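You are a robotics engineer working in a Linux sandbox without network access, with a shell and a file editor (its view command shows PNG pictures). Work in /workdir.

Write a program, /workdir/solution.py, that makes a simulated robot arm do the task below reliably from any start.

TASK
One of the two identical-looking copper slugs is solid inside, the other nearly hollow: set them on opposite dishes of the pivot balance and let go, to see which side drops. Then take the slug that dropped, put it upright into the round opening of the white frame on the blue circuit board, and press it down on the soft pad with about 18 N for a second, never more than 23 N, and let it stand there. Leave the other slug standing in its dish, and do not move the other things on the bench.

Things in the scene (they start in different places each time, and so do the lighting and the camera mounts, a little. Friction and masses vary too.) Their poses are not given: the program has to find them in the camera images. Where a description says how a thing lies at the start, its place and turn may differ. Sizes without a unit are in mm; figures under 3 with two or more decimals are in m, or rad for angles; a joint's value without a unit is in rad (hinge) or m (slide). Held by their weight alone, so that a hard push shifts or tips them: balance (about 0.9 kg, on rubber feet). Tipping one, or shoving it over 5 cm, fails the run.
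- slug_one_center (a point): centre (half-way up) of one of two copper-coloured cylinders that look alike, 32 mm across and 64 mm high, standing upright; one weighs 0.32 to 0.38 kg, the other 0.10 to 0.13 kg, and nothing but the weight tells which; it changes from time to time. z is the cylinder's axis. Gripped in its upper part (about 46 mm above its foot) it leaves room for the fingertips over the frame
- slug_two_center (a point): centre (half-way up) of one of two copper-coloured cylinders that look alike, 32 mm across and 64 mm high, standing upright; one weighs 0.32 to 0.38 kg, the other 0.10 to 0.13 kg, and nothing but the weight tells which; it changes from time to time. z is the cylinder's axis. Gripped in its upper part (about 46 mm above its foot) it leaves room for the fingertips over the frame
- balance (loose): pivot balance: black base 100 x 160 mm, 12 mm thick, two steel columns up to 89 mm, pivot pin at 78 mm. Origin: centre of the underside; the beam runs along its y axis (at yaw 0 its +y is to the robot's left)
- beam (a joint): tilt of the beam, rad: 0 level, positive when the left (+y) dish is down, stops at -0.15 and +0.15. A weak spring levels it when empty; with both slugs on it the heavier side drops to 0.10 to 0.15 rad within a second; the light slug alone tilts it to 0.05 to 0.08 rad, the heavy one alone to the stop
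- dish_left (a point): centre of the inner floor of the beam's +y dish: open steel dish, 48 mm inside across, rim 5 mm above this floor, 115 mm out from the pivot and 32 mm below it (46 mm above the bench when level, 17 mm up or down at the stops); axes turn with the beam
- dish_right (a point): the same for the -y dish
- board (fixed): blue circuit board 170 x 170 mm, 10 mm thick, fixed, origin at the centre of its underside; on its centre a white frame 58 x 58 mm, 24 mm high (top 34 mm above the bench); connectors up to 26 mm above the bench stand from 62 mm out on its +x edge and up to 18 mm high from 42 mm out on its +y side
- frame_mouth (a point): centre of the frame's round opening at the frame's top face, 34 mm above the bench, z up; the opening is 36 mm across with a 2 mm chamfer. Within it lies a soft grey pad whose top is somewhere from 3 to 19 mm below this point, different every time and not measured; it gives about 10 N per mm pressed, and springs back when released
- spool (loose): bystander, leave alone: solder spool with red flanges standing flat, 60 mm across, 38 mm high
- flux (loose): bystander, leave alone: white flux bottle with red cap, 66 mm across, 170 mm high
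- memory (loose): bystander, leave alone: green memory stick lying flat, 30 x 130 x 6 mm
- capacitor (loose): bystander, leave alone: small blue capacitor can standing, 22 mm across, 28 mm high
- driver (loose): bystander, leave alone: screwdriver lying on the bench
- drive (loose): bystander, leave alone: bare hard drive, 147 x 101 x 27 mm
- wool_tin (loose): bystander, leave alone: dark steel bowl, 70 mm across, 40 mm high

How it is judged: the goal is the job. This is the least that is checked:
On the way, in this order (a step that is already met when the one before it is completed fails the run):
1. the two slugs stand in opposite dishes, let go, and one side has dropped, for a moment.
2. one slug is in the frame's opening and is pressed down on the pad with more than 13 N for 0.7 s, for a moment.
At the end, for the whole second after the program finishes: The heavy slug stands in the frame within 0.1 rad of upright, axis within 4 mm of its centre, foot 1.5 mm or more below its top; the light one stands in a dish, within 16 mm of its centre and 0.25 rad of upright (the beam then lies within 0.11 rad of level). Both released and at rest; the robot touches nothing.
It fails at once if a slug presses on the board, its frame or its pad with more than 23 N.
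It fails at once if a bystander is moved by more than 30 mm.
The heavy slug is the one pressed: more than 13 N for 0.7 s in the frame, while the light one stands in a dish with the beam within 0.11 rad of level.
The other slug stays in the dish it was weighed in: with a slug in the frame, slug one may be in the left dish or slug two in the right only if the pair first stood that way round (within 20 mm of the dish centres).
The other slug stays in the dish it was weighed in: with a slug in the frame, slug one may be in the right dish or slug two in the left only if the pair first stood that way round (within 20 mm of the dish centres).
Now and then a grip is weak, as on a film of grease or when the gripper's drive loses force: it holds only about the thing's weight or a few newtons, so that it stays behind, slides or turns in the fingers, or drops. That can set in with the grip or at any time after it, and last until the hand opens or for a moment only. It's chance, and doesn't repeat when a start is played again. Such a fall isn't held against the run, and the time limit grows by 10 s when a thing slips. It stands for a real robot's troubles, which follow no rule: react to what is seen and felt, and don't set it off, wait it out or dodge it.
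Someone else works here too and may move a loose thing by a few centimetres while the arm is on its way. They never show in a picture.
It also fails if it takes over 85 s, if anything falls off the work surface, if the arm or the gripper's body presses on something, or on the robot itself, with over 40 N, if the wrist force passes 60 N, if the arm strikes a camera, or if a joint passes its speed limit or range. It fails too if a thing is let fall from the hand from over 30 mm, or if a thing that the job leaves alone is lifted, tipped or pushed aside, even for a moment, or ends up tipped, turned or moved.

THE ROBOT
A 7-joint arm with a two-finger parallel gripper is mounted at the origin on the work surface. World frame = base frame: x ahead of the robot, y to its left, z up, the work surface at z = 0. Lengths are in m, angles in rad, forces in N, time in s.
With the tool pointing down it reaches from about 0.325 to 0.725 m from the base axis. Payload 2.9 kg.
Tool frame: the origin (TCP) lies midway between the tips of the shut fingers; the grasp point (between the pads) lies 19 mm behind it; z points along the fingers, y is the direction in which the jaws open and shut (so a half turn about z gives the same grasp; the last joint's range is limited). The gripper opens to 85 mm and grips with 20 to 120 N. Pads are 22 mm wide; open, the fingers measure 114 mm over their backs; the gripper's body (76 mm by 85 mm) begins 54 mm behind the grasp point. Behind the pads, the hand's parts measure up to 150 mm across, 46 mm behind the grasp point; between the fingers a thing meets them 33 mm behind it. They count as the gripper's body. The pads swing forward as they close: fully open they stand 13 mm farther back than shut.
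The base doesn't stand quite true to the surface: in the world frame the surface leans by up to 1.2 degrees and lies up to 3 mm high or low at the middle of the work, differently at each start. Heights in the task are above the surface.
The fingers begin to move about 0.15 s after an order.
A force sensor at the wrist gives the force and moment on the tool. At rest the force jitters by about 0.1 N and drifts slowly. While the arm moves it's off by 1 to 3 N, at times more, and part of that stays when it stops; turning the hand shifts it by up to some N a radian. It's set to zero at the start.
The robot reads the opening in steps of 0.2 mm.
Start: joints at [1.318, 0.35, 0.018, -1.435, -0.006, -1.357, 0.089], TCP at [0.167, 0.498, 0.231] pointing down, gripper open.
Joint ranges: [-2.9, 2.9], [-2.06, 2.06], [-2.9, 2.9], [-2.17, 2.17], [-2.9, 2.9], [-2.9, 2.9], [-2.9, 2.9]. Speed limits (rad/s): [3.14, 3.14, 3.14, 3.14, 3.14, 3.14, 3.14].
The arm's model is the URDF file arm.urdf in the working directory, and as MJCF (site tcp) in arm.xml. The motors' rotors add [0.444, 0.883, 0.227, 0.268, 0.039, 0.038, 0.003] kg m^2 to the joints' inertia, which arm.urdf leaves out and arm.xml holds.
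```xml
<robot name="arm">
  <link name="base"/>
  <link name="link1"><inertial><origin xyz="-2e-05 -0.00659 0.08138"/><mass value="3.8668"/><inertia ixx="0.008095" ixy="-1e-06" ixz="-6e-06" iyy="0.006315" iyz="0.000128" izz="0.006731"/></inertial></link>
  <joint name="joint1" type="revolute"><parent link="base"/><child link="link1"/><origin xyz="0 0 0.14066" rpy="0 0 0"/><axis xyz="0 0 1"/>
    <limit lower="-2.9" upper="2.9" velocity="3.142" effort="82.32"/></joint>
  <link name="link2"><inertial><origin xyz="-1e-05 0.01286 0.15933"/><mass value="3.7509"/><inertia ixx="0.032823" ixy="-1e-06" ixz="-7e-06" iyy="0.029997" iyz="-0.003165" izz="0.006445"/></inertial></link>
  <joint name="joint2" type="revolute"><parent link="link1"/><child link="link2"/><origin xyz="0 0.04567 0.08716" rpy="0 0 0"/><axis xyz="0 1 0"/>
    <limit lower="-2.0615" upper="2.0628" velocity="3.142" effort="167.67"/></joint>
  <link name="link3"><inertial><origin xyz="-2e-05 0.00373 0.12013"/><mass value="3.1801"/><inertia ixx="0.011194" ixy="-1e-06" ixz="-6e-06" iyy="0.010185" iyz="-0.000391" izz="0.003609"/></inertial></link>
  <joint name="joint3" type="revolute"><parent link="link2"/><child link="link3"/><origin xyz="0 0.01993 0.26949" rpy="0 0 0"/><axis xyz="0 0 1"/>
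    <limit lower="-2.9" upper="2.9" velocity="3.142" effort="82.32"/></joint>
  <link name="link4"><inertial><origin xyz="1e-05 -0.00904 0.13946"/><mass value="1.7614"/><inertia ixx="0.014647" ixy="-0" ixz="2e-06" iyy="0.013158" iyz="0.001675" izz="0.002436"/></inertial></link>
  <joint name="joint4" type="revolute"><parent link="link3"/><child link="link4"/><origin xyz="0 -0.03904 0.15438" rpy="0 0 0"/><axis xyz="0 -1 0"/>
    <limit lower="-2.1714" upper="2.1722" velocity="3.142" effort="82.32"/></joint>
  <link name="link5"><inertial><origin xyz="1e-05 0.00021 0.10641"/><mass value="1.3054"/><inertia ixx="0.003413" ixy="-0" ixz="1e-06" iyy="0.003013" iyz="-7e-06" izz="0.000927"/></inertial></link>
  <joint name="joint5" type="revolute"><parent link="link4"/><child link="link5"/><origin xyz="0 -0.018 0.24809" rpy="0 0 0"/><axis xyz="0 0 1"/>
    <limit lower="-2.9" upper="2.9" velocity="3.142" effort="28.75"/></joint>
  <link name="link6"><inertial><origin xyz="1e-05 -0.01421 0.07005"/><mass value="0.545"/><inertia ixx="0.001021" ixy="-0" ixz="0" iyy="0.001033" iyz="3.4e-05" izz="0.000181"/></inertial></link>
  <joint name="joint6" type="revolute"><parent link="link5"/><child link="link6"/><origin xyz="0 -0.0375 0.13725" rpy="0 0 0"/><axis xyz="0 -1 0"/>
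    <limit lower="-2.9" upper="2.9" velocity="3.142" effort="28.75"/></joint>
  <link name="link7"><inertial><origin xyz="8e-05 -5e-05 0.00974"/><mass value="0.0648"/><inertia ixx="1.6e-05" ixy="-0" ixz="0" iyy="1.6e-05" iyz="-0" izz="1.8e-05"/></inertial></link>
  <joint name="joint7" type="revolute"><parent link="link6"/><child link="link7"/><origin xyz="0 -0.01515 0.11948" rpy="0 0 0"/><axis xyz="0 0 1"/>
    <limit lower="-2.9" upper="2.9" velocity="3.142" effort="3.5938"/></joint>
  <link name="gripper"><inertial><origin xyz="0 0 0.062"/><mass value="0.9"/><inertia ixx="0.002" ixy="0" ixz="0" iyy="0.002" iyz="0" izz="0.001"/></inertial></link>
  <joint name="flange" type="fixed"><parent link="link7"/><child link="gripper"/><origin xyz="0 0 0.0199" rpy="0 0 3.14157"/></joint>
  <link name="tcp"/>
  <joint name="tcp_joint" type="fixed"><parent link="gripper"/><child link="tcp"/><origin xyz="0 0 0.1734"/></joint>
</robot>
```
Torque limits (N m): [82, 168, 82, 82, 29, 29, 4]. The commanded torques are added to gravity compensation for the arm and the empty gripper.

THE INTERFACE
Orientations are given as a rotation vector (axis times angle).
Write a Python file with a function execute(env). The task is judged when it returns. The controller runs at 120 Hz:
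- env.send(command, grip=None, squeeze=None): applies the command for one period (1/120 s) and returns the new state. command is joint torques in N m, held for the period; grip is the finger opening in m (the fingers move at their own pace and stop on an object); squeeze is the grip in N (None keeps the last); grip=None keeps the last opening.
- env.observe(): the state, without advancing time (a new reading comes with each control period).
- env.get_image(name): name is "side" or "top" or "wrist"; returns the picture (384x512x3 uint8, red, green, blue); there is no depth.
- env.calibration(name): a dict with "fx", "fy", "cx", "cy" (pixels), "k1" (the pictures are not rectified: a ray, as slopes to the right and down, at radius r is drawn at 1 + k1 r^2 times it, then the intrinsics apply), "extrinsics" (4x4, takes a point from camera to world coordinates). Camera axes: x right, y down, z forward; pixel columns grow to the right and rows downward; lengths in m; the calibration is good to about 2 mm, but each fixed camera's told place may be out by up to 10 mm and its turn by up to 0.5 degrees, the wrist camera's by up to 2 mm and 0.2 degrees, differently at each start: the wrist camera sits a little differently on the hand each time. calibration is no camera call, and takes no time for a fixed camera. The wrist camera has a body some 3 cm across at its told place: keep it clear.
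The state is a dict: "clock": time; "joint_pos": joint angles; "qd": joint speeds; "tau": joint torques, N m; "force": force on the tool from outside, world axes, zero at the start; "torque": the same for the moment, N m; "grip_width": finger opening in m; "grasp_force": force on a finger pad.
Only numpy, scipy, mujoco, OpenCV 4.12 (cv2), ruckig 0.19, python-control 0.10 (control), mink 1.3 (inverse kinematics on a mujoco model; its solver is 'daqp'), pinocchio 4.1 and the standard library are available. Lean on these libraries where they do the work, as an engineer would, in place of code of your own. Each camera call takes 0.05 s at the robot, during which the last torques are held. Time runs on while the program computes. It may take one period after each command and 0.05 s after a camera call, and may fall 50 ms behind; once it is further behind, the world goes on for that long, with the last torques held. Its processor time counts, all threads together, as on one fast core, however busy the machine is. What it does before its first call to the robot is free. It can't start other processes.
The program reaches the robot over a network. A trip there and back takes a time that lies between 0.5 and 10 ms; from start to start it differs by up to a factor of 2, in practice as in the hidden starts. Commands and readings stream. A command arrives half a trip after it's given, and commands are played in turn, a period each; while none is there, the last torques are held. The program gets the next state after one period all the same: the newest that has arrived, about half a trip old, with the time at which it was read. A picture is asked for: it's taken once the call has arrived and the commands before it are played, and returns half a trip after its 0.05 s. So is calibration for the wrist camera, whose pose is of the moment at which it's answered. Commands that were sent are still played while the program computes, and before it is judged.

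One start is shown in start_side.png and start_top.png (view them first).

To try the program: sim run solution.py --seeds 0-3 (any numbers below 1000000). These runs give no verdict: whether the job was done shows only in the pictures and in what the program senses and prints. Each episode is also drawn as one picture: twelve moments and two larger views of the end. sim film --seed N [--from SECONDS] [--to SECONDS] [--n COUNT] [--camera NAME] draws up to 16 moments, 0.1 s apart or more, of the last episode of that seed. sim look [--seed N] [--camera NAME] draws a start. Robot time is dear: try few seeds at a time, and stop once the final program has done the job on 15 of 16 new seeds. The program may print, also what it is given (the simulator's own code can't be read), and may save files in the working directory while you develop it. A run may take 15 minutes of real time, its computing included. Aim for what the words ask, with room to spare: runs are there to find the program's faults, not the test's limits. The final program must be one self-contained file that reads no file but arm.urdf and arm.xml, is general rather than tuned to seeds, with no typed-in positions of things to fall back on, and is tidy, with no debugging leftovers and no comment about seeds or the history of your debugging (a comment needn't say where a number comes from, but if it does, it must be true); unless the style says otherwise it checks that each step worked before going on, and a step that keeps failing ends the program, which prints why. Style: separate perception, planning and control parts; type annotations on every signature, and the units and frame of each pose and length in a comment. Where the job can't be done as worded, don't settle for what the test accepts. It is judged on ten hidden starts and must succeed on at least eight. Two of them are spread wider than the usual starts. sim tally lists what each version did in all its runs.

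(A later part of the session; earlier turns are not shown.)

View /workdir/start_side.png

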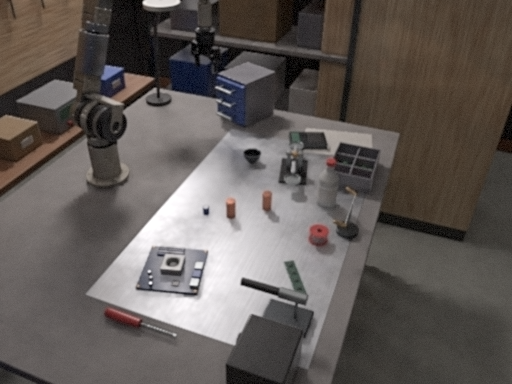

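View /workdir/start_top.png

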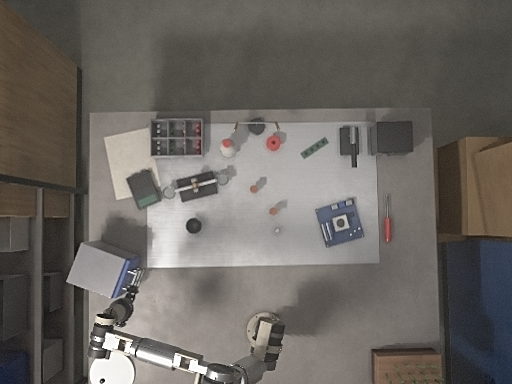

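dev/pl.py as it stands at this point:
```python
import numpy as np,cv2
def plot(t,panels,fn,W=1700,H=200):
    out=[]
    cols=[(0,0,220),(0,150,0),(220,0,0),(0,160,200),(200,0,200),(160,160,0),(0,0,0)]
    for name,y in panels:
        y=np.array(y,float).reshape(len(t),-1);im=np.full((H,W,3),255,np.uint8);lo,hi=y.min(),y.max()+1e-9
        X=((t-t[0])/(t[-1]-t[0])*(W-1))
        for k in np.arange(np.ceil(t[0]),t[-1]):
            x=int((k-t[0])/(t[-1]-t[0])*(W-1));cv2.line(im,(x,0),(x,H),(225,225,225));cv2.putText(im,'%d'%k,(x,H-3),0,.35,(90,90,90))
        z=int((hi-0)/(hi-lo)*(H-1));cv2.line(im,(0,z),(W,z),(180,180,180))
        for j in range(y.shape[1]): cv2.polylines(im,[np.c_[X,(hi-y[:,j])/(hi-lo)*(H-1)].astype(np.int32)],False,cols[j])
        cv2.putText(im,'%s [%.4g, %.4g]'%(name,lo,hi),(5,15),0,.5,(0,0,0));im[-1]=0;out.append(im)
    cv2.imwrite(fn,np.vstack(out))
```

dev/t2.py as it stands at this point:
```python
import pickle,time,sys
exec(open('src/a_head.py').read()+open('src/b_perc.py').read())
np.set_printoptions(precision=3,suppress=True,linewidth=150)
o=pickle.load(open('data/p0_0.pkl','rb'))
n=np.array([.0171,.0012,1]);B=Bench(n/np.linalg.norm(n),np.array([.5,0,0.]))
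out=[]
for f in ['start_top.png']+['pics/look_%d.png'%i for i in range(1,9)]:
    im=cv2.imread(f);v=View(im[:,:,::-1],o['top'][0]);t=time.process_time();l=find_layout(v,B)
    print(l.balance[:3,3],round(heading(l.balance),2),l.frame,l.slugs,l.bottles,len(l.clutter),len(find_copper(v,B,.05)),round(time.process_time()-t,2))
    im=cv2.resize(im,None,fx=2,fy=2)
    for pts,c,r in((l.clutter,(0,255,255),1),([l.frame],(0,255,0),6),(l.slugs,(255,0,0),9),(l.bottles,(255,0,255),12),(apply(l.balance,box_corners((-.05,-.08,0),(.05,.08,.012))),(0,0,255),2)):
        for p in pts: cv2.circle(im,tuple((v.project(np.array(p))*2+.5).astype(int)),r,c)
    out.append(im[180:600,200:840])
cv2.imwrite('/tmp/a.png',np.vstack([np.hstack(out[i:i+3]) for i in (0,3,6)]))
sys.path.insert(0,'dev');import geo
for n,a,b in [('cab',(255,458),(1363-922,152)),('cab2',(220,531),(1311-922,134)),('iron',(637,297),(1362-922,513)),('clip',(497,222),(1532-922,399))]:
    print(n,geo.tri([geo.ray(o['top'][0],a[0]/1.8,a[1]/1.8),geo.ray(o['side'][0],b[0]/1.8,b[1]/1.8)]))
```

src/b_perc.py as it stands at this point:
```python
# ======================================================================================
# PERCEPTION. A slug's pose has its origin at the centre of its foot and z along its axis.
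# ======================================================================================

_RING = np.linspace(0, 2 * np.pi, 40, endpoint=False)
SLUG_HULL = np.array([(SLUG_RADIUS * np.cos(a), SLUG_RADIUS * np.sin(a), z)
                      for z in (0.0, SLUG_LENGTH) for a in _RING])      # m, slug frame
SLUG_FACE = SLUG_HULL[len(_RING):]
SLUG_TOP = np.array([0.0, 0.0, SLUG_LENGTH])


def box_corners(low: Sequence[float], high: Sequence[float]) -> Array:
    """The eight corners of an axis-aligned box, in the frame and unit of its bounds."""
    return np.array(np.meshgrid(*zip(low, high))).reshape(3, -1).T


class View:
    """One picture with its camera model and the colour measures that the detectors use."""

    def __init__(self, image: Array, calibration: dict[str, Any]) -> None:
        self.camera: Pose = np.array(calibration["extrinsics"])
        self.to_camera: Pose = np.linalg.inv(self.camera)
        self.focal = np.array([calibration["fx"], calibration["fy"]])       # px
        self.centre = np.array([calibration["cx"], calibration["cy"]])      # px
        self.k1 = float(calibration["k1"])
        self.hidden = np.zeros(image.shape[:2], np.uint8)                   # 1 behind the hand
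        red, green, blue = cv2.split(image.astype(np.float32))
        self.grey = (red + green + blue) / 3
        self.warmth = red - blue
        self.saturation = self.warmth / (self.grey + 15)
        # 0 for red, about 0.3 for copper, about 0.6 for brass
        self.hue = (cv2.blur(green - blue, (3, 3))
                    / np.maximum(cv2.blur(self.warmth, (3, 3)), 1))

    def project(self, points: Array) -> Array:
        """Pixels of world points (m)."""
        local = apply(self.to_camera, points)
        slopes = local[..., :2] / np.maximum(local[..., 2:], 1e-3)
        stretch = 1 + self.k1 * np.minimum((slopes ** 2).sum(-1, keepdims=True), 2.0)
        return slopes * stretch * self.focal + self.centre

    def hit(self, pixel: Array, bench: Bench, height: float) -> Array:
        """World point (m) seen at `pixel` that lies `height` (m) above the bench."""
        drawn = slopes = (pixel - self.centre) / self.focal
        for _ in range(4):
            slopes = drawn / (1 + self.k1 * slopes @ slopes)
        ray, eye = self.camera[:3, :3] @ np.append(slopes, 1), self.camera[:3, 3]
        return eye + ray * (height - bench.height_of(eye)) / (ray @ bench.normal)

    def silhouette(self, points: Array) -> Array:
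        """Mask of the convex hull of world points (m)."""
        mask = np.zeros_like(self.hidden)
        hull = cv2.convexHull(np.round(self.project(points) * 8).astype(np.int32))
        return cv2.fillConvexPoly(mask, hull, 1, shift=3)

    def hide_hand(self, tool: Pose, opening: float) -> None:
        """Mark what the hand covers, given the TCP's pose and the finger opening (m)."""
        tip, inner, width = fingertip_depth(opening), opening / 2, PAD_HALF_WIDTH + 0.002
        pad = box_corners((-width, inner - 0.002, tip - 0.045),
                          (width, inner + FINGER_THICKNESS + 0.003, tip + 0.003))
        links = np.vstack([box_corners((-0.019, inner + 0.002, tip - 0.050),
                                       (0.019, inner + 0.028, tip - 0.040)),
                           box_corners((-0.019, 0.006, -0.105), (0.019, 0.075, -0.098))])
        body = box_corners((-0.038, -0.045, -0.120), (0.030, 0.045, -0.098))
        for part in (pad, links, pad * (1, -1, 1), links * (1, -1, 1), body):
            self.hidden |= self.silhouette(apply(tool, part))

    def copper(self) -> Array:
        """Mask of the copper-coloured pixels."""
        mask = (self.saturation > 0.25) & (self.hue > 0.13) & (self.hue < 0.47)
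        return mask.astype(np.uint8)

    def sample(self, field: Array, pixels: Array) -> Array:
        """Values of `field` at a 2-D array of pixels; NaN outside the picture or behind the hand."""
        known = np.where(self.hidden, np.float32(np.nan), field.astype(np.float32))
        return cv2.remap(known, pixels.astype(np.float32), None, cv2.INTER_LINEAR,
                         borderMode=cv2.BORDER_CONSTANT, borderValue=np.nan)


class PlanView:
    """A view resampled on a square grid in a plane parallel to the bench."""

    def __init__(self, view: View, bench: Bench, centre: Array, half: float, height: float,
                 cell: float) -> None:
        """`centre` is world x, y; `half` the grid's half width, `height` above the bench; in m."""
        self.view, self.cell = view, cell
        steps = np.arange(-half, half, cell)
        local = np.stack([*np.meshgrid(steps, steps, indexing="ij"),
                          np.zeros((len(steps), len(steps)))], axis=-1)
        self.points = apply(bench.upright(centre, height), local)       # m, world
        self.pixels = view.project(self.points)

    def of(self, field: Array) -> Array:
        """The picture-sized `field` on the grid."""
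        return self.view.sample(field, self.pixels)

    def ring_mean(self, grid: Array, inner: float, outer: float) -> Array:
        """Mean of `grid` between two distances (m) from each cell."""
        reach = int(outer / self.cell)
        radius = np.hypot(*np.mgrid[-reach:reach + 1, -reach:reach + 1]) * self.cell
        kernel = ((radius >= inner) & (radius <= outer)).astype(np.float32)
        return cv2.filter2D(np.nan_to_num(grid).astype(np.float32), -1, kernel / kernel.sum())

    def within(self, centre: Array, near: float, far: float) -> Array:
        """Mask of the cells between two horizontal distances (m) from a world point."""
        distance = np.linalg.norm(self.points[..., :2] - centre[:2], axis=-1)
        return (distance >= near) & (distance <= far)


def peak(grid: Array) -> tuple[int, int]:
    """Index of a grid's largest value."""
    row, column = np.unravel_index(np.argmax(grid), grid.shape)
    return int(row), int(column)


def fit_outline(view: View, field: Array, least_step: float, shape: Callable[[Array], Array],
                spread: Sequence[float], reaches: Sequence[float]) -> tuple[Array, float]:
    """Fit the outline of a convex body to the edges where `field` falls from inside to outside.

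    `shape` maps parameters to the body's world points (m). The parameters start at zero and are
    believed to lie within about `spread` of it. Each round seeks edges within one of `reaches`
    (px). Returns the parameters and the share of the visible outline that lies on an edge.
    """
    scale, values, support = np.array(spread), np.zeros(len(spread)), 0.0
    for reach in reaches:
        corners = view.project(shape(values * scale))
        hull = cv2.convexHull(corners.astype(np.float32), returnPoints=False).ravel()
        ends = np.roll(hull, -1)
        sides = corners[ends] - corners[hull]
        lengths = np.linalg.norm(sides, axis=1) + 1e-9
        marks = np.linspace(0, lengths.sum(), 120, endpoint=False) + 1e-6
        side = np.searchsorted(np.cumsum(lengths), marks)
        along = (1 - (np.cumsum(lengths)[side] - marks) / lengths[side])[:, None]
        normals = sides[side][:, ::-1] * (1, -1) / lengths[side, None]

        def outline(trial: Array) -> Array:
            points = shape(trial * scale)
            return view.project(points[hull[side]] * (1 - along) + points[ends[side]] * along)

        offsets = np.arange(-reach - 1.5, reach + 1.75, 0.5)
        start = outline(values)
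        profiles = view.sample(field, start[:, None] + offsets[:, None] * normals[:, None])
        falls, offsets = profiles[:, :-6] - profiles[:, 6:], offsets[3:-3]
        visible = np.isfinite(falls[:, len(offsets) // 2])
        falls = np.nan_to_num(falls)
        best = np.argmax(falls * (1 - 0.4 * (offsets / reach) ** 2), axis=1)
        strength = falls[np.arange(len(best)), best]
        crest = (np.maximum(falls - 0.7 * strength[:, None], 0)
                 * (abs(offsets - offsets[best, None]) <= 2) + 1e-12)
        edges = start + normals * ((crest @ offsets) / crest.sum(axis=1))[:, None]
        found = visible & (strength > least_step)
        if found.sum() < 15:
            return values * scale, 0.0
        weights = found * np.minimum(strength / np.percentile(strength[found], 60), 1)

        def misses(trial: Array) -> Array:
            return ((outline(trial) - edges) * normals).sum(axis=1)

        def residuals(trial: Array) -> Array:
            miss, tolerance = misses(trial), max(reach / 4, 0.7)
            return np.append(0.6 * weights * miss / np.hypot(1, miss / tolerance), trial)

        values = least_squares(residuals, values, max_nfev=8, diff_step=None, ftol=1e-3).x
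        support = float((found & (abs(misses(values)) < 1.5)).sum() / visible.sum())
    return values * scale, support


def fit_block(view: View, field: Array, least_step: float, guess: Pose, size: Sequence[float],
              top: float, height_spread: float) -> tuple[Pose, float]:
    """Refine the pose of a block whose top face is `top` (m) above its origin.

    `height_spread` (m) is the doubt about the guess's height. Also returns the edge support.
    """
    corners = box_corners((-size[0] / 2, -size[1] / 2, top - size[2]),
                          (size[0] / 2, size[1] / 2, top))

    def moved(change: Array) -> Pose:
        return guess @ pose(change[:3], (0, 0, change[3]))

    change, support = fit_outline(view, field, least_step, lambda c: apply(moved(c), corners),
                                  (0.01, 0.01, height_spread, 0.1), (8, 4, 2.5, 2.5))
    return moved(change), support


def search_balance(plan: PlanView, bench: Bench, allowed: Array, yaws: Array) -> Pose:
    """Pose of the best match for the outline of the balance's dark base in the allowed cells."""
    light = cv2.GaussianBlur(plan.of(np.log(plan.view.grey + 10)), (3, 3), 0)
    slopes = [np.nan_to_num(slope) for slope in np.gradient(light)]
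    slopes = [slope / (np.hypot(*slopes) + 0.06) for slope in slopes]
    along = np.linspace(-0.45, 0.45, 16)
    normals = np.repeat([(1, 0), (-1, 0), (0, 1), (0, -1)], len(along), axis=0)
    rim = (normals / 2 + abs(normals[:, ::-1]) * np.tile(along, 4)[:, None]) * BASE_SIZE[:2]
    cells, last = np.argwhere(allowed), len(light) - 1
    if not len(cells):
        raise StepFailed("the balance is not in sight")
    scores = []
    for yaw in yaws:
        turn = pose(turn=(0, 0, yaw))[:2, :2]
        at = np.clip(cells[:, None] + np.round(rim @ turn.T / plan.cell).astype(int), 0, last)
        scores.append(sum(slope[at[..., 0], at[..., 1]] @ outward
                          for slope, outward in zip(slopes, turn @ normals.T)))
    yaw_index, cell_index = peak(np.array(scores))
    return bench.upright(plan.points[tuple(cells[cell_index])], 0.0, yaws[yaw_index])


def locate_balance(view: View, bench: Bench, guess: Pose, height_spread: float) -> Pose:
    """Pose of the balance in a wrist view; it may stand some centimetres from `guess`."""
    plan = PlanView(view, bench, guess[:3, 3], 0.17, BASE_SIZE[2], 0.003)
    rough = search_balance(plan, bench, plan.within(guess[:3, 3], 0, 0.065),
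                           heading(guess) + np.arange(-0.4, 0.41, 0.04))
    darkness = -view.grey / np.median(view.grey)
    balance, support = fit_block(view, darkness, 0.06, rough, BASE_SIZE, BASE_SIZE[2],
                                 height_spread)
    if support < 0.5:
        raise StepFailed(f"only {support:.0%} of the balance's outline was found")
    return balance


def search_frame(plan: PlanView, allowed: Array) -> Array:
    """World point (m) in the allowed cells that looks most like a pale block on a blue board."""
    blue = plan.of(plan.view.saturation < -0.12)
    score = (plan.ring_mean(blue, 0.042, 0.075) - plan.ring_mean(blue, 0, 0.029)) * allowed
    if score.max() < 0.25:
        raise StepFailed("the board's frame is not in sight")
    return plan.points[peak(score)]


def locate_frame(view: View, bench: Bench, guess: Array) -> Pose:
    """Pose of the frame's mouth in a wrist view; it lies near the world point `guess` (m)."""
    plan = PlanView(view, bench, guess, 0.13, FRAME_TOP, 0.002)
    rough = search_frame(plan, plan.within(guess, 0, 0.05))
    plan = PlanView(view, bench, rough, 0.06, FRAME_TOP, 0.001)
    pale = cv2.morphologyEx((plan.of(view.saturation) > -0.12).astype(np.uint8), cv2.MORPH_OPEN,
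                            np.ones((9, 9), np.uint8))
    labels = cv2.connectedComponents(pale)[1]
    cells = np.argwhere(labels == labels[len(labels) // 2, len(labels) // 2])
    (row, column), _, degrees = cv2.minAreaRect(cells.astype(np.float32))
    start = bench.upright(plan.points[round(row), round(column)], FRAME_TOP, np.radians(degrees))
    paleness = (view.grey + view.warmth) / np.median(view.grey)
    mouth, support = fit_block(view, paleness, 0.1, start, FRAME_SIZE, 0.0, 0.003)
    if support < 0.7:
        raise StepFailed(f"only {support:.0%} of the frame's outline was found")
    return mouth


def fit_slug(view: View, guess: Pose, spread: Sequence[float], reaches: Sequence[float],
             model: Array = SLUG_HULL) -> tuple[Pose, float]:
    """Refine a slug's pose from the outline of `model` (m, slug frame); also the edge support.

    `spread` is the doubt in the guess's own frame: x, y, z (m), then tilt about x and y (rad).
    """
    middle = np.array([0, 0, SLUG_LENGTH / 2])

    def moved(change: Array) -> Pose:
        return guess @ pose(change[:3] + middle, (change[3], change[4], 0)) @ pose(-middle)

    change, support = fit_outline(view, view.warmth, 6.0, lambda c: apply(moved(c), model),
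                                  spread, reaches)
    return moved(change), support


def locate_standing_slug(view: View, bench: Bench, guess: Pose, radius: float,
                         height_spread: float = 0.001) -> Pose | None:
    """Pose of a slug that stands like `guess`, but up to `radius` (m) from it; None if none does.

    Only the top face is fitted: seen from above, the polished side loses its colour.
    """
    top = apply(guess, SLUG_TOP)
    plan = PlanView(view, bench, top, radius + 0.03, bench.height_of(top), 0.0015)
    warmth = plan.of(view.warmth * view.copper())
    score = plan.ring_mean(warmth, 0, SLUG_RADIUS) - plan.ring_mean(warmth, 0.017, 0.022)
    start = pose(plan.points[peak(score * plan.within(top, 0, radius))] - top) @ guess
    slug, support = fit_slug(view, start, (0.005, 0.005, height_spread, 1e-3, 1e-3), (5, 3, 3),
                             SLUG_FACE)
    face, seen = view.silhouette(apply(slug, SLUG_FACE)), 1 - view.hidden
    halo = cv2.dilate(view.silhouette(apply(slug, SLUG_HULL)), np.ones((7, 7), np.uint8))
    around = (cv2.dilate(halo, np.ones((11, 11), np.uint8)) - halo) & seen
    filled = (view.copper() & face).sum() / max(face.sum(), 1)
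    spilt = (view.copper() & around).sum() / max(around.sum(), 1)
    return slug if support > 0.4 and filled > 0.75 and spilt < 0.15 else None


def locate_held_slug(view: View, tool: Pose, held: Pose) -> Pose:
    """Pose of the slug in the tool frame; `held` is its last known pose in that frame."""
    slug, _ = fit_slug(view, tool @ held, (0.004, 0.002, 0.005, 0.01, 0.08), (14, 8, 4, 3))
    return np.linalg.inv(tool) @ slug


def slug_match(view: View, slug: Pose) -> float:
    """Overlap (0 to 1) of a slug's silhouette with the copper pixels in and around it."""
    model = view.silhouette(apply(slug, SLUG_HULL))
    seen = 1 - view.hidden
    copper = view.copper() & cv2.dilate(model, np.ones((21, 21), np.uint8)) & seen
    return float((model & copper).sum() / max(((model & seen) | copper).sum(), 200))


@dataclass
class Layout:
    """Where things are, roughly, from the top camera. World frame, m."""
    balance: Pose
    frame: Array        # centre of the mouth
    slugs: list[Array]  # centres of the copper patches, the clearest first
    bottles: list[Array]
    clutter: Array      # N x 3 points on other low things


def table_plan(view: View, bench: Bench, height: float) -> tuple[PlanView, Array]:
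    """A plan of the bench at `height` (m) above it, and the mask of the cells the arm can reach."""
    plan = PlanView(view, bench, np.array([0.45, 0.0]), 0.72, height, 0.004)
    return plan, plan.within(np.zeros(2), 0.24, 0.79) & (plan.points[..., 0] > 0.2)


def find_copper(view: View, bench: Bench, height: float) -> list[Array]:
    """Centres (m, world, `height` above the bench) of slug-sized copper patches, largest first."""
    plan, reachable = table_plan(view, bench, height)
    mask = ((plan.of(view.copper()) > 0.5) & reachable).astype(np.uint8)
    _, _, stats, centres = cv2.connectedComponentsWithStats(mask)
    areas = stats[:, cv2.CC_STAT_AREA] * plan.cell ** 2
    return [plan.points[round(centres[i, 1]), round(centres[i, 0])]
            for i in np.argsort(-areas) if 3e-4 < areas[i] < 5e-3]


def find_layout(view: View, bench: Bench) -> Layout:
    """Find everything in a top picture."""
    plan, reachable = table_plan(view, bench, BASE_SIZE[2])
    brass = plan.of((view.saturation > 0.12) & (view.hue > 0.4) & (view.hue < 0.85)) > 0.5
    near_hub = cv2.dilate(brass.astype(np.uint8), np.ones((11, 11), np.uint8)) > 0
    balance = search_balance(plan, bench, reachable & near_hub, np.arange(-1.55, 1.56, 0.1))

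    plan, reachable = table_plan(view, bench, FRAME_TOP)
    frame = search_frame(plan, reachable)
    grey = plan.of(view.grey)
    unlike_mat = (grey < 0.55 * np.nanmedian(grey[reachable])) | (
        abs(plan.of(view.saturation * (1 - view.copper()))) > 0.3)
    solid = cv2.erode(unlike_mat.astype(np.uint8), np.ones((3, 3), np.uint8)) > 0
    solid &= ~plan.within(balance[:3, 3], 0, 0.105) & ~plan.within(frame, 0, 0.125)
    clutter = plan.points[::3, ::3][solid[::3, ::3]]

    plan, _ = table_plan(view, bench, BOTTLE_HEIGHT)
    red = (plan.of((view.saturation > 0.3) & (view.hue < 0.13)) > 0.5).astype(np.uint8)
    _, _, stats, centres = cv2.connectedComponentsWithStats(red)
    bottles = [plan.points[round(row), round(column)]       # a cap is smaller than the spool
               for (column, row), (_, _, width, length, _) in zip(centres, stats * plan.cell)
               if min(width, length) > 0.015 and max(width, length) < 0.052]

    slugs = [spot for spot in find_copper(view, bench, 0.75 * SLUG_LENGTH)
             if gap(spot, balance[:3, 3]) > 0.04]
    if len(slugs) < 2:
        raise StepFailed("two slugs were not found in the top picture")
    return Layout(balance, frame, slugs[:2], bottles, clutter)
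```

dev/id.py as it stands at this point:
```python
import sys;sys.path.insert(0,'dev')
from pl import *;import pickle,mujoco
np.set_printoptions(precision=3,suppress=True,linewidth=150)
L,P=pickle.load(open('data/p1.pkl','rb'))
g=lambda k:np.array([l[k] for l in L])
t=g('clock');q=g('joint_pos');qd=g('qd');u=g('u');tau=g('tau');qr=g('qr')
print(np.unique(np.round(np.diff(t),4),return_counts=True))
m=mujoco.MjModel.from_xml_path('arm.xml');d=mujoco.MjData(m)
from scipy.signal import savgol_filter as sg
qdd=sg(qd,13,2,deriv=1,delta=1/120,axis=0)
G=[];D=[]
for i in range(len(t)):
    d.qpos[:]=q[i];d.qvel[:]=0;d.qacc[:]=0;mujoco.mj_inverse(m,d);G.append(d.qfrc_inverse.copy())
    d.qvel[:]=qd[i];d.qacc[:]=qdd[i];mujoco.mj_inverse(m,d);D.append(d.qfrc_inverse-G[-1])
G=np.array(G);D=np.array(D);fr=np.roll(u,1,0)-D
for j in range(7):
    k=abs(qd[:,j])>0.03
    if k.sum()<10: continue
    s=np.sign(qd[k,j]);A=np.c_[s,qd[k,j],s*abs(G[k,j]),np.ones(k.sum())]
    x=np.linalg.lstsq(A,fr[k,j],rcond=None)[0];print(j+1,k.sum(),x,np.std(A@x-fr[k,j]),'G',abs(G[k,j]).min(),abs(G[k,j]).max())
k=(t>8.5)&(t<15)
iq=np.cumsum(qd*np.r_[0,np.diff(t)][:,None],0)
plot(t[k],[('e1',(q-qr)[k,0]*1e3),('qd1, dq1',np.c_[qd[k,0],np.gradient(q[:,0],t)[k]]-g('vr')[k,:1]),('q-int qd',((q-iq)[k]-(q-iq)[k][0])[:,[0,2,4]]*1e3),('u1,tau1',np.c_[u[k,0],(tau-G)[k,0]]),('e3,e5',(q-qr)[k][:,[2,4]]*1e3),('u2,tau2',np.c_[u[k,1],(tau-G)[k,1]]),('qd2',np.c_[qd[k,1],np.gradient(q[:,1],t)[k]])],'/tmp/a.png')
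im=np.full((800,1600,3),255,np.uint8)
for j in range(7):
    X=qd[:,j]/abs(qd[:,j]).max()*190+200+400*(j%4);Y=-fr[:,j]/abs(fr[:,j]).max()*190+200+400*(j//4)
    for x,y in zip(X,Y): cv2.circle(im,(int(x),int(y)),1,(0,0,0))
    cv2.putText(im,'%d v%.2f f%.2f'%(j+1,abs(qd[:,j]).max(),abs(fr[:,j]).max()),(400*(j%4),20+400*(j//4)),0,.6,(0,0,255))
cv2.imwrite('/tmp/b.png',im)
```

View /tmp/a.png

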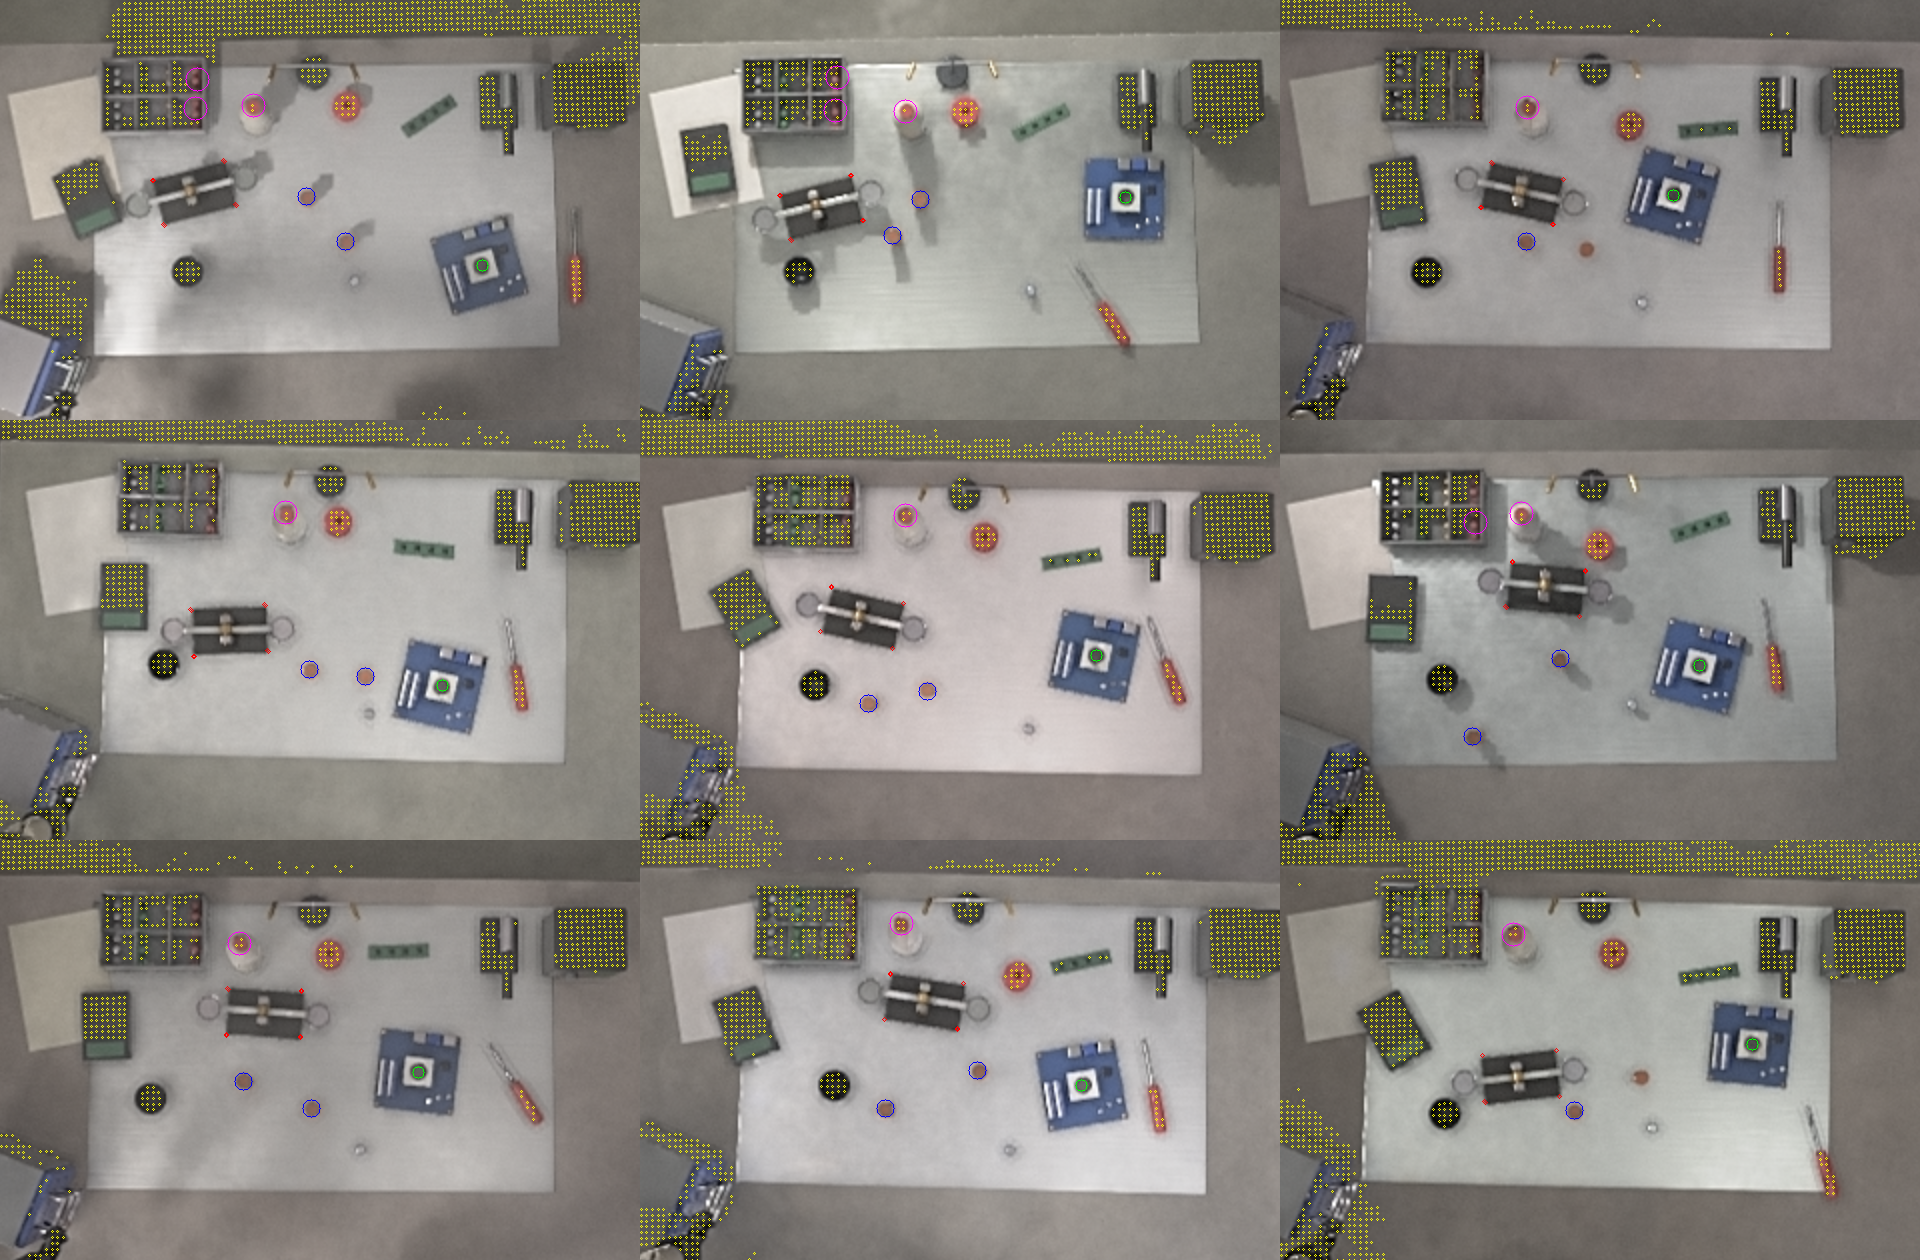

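```bash
cd /workdir; python - <<'E'
s=open('src/b_perc.py').read()
s=s.replace('''    return plan, plan.within(np.zeros(2), 0.24, 0.79) & (plan.points[..., 0] > 0.2)''','''    ahead = (plan.points[..., 0] > 0.2) & (abs(plan.points[..., 1]) < 0.62)
    return plan, plan.within(np.zeros(2), 0.24, 0.79) & ahead''')
s=s.replace('''    solid &= ~plan.within(balance[:3, 3], 0, 0.105) & ~plan.within(frame, 0, 0.125)
''','''    solid &= reachable & ~plan.within(balance[:3, 3], 0, 0.105) & ~plan.within(frame, 0, 0.125)
''')
s=s.replace('''    red = (plan.of((view.saturation > 0.3) & (view.hue < 0.13)) > 0.5).astype(np.uint8)
    _, _, stats, centres = cv2.connectedComponentsWithStats(red)
''','''    red = plan.of((view.saturation > 0.3) & (view.hue < 0.13)) > 0.5
    on_pale = plan.ring_mean(plan.of(view.grey), 0.02, 0.035) > 0.75 * mat
    _, _, stats, centres = cv2.connectedComponentsWithStats((red & on_pale).astype(np.uint8))
''')
s=s.replace('''    unlike_mat = (grey < 0.55 * np.nanmedian(grey[reachable])) | (
        abs(plan.of(view.saturation * (1 - view.copper()))) > 0.3)
''','''    mat = np.nanmedian(grey[reachable])
    unlike_mat = (grey < 0.55 * mat) | (abs(plan.of(view.saturation * (1 - view.copper()))) > 0.3)
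''')
s=s.replace("np.arange(-1.55, 1.56, 0.1))","np.arange(-1.2, 1.21, 0.1))")
open('src/b_perc.py','w').write(s)
E
python dev/t2.py
cat > src/e_task.py <<'E'
# ======================================================================================
# TASK
# ======================================================================================

FAST, BRISK, SLOW = 0.45, 0.12, 0.02    # m/s: travel, near things, into contact
PRESS_FORCE = 18.0                      # N
DIP_PER_NEWTON = 0.058                  # rad the beam turns per N of difference in load


@dataclass
class Slug:
    """What is known about one slug."""
    pose: Pose              # last seen
    side: int               # its dish: +1 left, -1 right
    weight: float = 0.0     # N, as felt at the wrist
    in_dish: bool = False


class Job:
    def __init__(self, arm: Arm) -> None:
        self.arm = arm
        self.bench = Bench(arm.sense_vertical(), np.array([0.52, 0.0, 0.0]))
        self.layout = find_layout(arm.look("top"), self.bench)
        spots = sorted(self.layout.slugs, key=lambda spot: -spot[1])
        self.slugs = [Slug(self.bench.upright(spot, 0.0), side) for spot, side in zip(spots, (1, -1))]
        self.carried: Slug | None = None
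        self.held = USUAL_HOLD

    def say(self, text: str) -> None:
        print(f"{self.arm.state['clock']:5.1f} s  {text}")

    def dip(self, side: int) -> float:
        load = sum(slug.weight * slug.side * side for slug in self.slugs if slug.in_dish)
        return float(np.clip(load * DIP_PER_NEWTON, -BEAM_STOP, BEAM_STOP))

    def obstacles(self, but: Slug | None = None) -> Obstacles:
        others = [slug.pose for slug in self.slugs if slug is not but and slug is not self.carried]
        return Obstacles(self.bench, self.layout, others, self.dip(1))

    def travel(self, goal: Pose) -> None:
        spheres = hand_spheres(self.arm.opening, self.held if self.carried else None)
        self.arm.move(self.obstacles().route(self.arm.target, goal, spheres), FAST)
        self.arm.settle()

    def overview(self) -> Pose:
        return self.layout.balance @ pose((-0.04, 0, 0.24)) @ POINT_DOWN

    def survey(self) -> None:
        self.arm.opening = OPEN_WIDTH
        self.arm.move([raised(self.arm.target, 0.05), raised(self.overview(), 0.02)], FAST)
        self.arm.settle()
        balance = locate_balance(self.arm.look(), self.bench, self.layout.balance, 0.003)
        self.say(f"balance {balance[:3,3]} {heading(balance):.3f} h {self.bench.height_of(balance[:3,3]):.4f} normal {self.bench.normal}")
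        self.bench.anchor = balance[:3, 3]
        self.layout.balance = balance

    def dish_yaw(self, side: int) -> float:
        return heading(self.layout.balance) - side * np.pi / 2

    def pick(self, slug: Slug, wanted: float, weight: float = 0.004) -> None:
        arm = self.arm
        for _ in range(3):
            yaw = self.obstacles(slug).best_yaw(slug.pose, wanted, weight)
            self.travel(tool_for(slug.pose @ pose((0, 0, 0.06)), yaw))
            found = locate_standing_slug(arm.look(), self.bench, slug.pose, 0.06)
            if found is None:
                raise StepFailed("no slug")
            shift, slug.pose = gap(found[:3, 3], slug.pose[:3, 3]), found
            self.say(f"slug {found[:3,3]} shift {shift:.4f} yaw {yaw:.2f}")
            if shift < 0.02:
                break
        grip = tool_for(slug.pose, yaw)
        arm.move([tool_for(slug.pose @ pose((0, 0, 0.05)), yaw), grip], BRISK)
        arm.settle(0.2)
        empty = arm.force(24)[2]
        width = arm.set_fingers(0.0)
        arm.move([raised(grip, 0.05)], 0.05 if slug.in_dish else BRISK)
        arm.settle(0.3)
        slug.weight, slug.in_dish, self.carried = empty - arm.force(24)[2], False, slug
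        self.held = locate_held_slug(arm.look(), arm.tool(), USUAL_HOLD)
        self.say(f"width {width} force {arm.state['grasp_force']} weight {slug.weight:.2f} held {self.held[:3,3]} {self.held[:3,2]}")
        self.held = USUAL_HOLD

    def place(self, slug: Slug) -> None:
        arm, side = self.arm, slug.side
        dip = self.dip(side)
        dish = dish_pose(self.layout.balance, side, dip)
        yaw = self.obstacles().best_yaw(dish, self.dish_yaw(side), 0.02)
        self.travel(tool_for(dish @ pose((0, 0, 0.04)), yaw, self.held))
        view = arm.look()
        held = locate_held_slug(view, arm.tool(), self.held)
        view.hidden |= view.silhouette(apply(arm.tool() @ self.held, SLUG_HULL))
        self.layout.balance = balance = locate_balance(view, self.bench, self.layout.balance, 0.002)
        self.say(f"balance {balance[:3,3]} {heading(balance):.3f} yaw {yaw:.2f} held {held[:3,3]} {held[:3,2]}")
        tare = arm.force(12)[2]
        dish = dish_pose(balance, side, dip)
        arm.move([tool_for(dish @ pose((0, 0, 0.006)), yaw, self.held)], BRISK)
        low = dish_pose(balance, side, BEAM_STOP) @ pose((0, 0, -0.005))
        ok = arm.move([tool_for(dish, yaw, self.held), tool_for(low, yaw, self.held)], SLOW,
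                      lambda: arm.force(8)[2] - tare > slug.weight)
        slug.pose = arm.tool() @ self.held
        self.say(f"placed {ok} h {self.bench.height_of(slug.pose[:3,3]):.4f} f {arm.force()[2]-tare:.2f}")
        arm.set_fingers(OPEN_WIDTH)
        slug.in_dish, self.carried = True, None
        arm.move([arm.target @ pose((0, 0, -0.06))], 0.25)
        arm.settle()
        found = locate_standing_slug(arm.look(), self.bench, slug.pose, 0.02)
        self.say(f"stands {None if found is None else found[:3,3]-slug.pose[:3,3]}")

    def insert(self, slug: Slug) -> None:
        arm, yaw = self.arm, 0.0
        for _ in range(2):
            spot = self.bench.upright(self.layout.frame, FRAME_TOP + 0.035, yaw)
            self.travel(tool_for(spot @ pose((-0.055, -0.01, 0)), yaw, self.held))
            view = arm.look()
            mouth = locate_frame(view, self.bench, self.layout.frame)
            shift, self.layout.frame = gap(mouth[:3, 3], self.layout.frame), mouth[:3, 3]
            held = locate_held_slug(view, arm.tool(), self.held)
            self.say(f"frame {mouth[:3,3]} h {self.bench.height_of(mouth[:3,3]):.4f} held {held[:3,3]} {held[:3,2]}")
            if shift < 0.012:
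                break
        arm.move([tool_for(mouth @ pose((0, 0, z)), yaw, self.held) for z in (0.025, 0.006)], BRISK)
        arm.settle(0.25)
        tare = arm.force(24)
        arm.move([tool_for(mouth @ pose((0, 0, -0.024)), yaw, self.held)], 0.01,
                 lambda: arm.force()[2] - tare[2] > 2.0)
        depth = lambda: -(np.linalg.inv(mouth) @ arm.tool() @ self.held)[:3, 3]
        self.say(f"touch {depth()} {arm.force()-tare}")
        for _ in range(600):
            force = arm.force(3)[2] - tare[2]
            if force > PRESS_FORCE - 0.3:
                break
            arm.step(raised(arm.target, -PERIOD * np.clip(0.0004 * (PRESS_FORCE - force), 0.001, 0.004)))
        arm.push = PRESS_FORCE - slug.weight
        arm.rest(1.2)
        self.say(f"pressed {depth()} {arm.force()-tare}")
        arm.push = 0.0
        arm.rebase()
        arm.move([raised(arm.target, 0.004)], 0.005, lambda: arm.force()[2] - tare[2] < slug.weight + 1)
        slug.pose = arm.tool() @ self.held
        arm.set_fingers(OPEN_WIDTH)
        arm.move([arm.target @ pose((0, 0, -0.06))], 0.25)
        arm.settle()
        found = locate_standing_slug(arm.look(), self.bench, slug.pose, 0.02)
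        self.say(f"stands {None if found is None else found[:3,3]-mouth[:3,3]}")

    def run(self) -> None:
        self.survey()
        for slug in self.slugs:
            self.pick(slug, self.dish_yaw(slug.side))
            self.place(slug)
        for slug in self.slugs:
            slug.pose = dish_pose(self.layout.balance, slug.side, self.dip(slug.side))
        self.travel(self.overview())
        self.arm.look()
        heavy = max(self.slugs, key=lambda slug: slug.weight)
        self.pick(heavy, self.dish_yaw(heavy.side), 0.02)
        self.insert(heavy)


def execute(env: Any) -> None:
    np.set_printoptions(precision=4, suppress=True)
    try:
        Job(Arm(env)).run()
    except StepFailed as reason:
        print(f"Gave up: {reason}")
E
cat > dev/wrap.py <<'E'

_real_execute=execute
def execute(env):
    import pickle,os,traceback
    log=[];pics=[];ref={}
    class P:
        def send(s,u,grip=None,squeeze=None):
            st=env.send(u,grip=grip,squeeze=squeeze);a=ref.get('a')
            log.append(dict(st,u=u,p=a.target[:3,3].copy() if a is not None else np.zeros(3),grip=grip));return st
        def observe(s): return env.observe()
        def calibration(s,n): ref['c']=env.calibration(n);return ref['c']
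        def get_image(s,n):
            st=env.observe();im=env.get_image(n);pics.append(dict(im=im,c=ref['c'],n=n,s=st,T=ref['a'].tool()));return im
    init=Arm.__init__
    def i2(self,e): init(self,e);ref['a']=self
    Arm.__init__=i2
    try: _real_execute(P())
    except Exception: traceback.print_exc();print(traceback.format_exc())
    finally:
        k='%d'%(abs(hash(tuple(np.round(pics[0]['c']['extrinsics'][:3,3],5))))%100000)
        pickle.dump((log,pics),open('data/run_%s.pkl'%k,'wb'));print('log',k)
E
cat > build.sh <<'E'
cat src/[a-e]_*.py > solution.py; cat solution.py dev/wrap.py > dev/logged.py
E
cat > dev/show.py <<'E'
import sys;sys.path.insert(0,'dev')
from pl import *;import pickle,mujoco
L,P=pickle.load(open('data/run_%s.pkl'%sys.argv[1],'rb'))
a,b=(float(sys.argv[2]),float(sys.argv[3])) if len(sys.argv)>2 else (0,999)
L=[l for l in L if a<=l['clock']<=b];P=[p for p in P if a<=p['s']['clock']<=b]
g=lambda k:np.array([l[k] for l in L])
m=mujoco.MjModel.from_xml_path('arm.xml');d=mujoco.MjData(m);pa=[]
for q in g('joint_pos'): d.qpos[:]=q;mujoco.mj_kinematics(m,d);pa.append(d.site_xpos[0].copy())
pa=np.array(pa)
plot(g('clock'),[('z',np.c_[pa[:,2],g('p')[:,2]]),('err mm',np.clip(1e3*(pa-g('p')),-6,6)),('qd',g('qd')),('Fxy',np.clip(g('force')[:,:2],-10,10)),('Fz',np.clip(g('force')[:,2],-7,25)),('T',np.clip(g('torque'),-.5,.5)),('w',g('grip_width')),('gf',g('grasp_force'))],'/tmp/a.png')
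ims=[cv2.putText(p['im'][:,:,::-1].copy(),'%.1f'%p['s']['clock'],(5,20),0,.7,(0,255,255),2) for p in P]
if ims:
    ims+=[ims[0]*0]*(-len(ims)%4);cv2.imwrite('/tmp/b.png',np.vstack([np.hstack(ims[i:i+4]) for i in range(0,len(ims),4)]))
E
sh build.sh; sim run dev/logged.py --seeds 1
```

```text
[ 0.602  0.3   -0.002] 0.2 [ 0.434 -0.312  0.036] [array([ 0.49 , -0.024,  0.048]), array([0.586, 0.056, 0.046])] [array([0.762, 0.156, 0.165])] 126 2 0.47
[ 0.57   0.328 -0.002] 0.2 [ 0.578 -0.324  0.033] [array([0.506, 0.172, 0.048]), array([0.582, 0.112, 0.046])] [array([0.75 , 0.132, 0.166])] 60 2 0.48
[ 0.598  0.196 -0.002] -0.2 [ 0.586 -0.128  0.033] [array([0.494, 0.184, 0.048]), array([0.474, 0.06 , 0.048])] [array([0.758, 0.168, 0.165])] 94 2 0.41
[ 0.562  0.224 -0.001] -0.0 [ 0.434 -0.228  0.035] [array([0.474, 0.052, 0.048]), array([ 0.458, -0.064,  0.049])] [array([0.786, 0.092, 0.165])] 84 2 0.43
[ 0.59   0.24  -0.002] -0.2 [ 0.498 -0.26   0.034] [array([0.406, 0.224, 0.049]), array([0.43 , 0.1  , 0.049])] [array([0.782, 0.132, 0.165])] 158 2 0.44
[ 0.65   0.144 -0.003] -0.1 [ 0.478 -0.18   0.035] [array([0.338, 0.3  , 0.05 ]), array([0.498, 0.112, 0.048])] [array([0.786, 0.18 , 0.165])] 121 2 0.49
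[ 0.642  0.148 -0.003] -0.1 [ 0.506 -0.18   0.034] [array([0.494, 0.192, 0.048]), array([0.434, 0.048, 0.049])] [array([0.766, 0.184, 0.165])] 72 2 0.5
[ 0.666  0.104 -0.003] -0.2 [ 0.478 -0.228  0.035] [array([0.438, 0.188, 0.049]), array([ 0.514, -0.008,  0.048])] [array([0.806, 0.14 , 0.165])] 135 2 0.4
[ 0.506  0.2   -0.   ] 0.1 [ 0.562 -0.296  0.033] [array([0.43 , 0.084, 0.049]), array([ 0.498, -0.056,  0.048])] [array([0.786, 0.196, 0.165])] 194 2 0.46
cab [0.34  0.489 0.217]
cab2 [0.185 0.565 0.215]
iron [ 0.673 -0.367  0.071]
clip [ 0.85  -0.048  0.07 ]
seed 1: ran (47.68 s, 0.46 s of it while the program computed)
  peaks (forces smoothed over 0.04 s; joint_speed as a share of its limit): {'wrist_N': 14.71, 'joint_speed': 0.75}
  printed:
      3.3 s  balance [ 0.5773  0.3107 -0.0036] 0.226 h -0.0021 normal [0.017  0.0016 0.9999]
      5.0 s  slug [ 0.5139  0.1522 -0.0006] shift 0.0213 yaw -1.35
      6.0 s  slug [ 0.5138  0.1525 -0.0008] shift 0.0002 yaw -1.35
      8.7 s  width 0.031115 force 59.70207363367081 weight 3.83 held [-0.0021 -0.001   0.0302] [ 0.0221 -0.     -0.9998]
     10.8 s  balance [ 0.5809  0.3119 -0.0032] 0.226 yaw -1.35 held [-0.002  -0.001   0.0304] [ 0.0234 -0.0005 -0.9997]
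     14.2 s  placed True h 0.0317 f 4.67
     15.5 s  stands [ 0.0007  0.0018 -0.0003]
     18.6 s  slug [ 0.5889  0.0937 -0.0016] shift 0.0233 yaw 1.80
     19.8 s  slug [ 0.5889  0.0936 -0.0022] shift 0.0002 yaw 1.80
     22.4 s  width 0.031115 force 59.216258212400135 weight 1.53 held [-0.0018 -0.0012  0.03  ] [ 0.0164 -0.0003 -0.9999]
     24.2 s  balance [ 0.5789  0.3081 -0.003 ] 0.226 yaw 1.80 held [-0.002  -0.0011  0.0301] [ 0.0177 -0.0007 -0.9998]
     25.1 s  placed True h 0.0653 f 1.33
     26.4 s  stands [-0.0008 -0.0012 -0.0003]
     29.6 s  slug [0.5584 0.4205 0.0274] shift 0.0064 yaw -1.35
     32.8 s  width 0.030869999999999998 force 59.546348713338375 weight 3.71 held [-0.0015 -0.001   0.0301] [ 0.0138 -0.0004 -0.9999]
     36.5 s  frame [ 0.5852 -0.344   0.0354] h 0.0381 held [-0.0015 -0.0011  0.0299] [ 0.0114  0.0001 -0.9999]
     37.7 s  frame [ 0.5852 -0.344   0.0356] h 0.0382 held [-0.0015 -0.0009  0.03  ] [ 0.0096 -0.0014 -1.    ]
     41.8 s  touch [-0.0002 -0.      0.0157] [0.1272 0.1437 2.2897]
     44.5 s  pressed [-0.0002  0.0002  0.0176] [-0.8374  1.4109 17.5983]
     46.2 s  stands [-0.0001  0.0014 -0.0163]
    log 10398
seed 1 drawn, picture: /workdir/pics/film_3_1.png
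1 run
```

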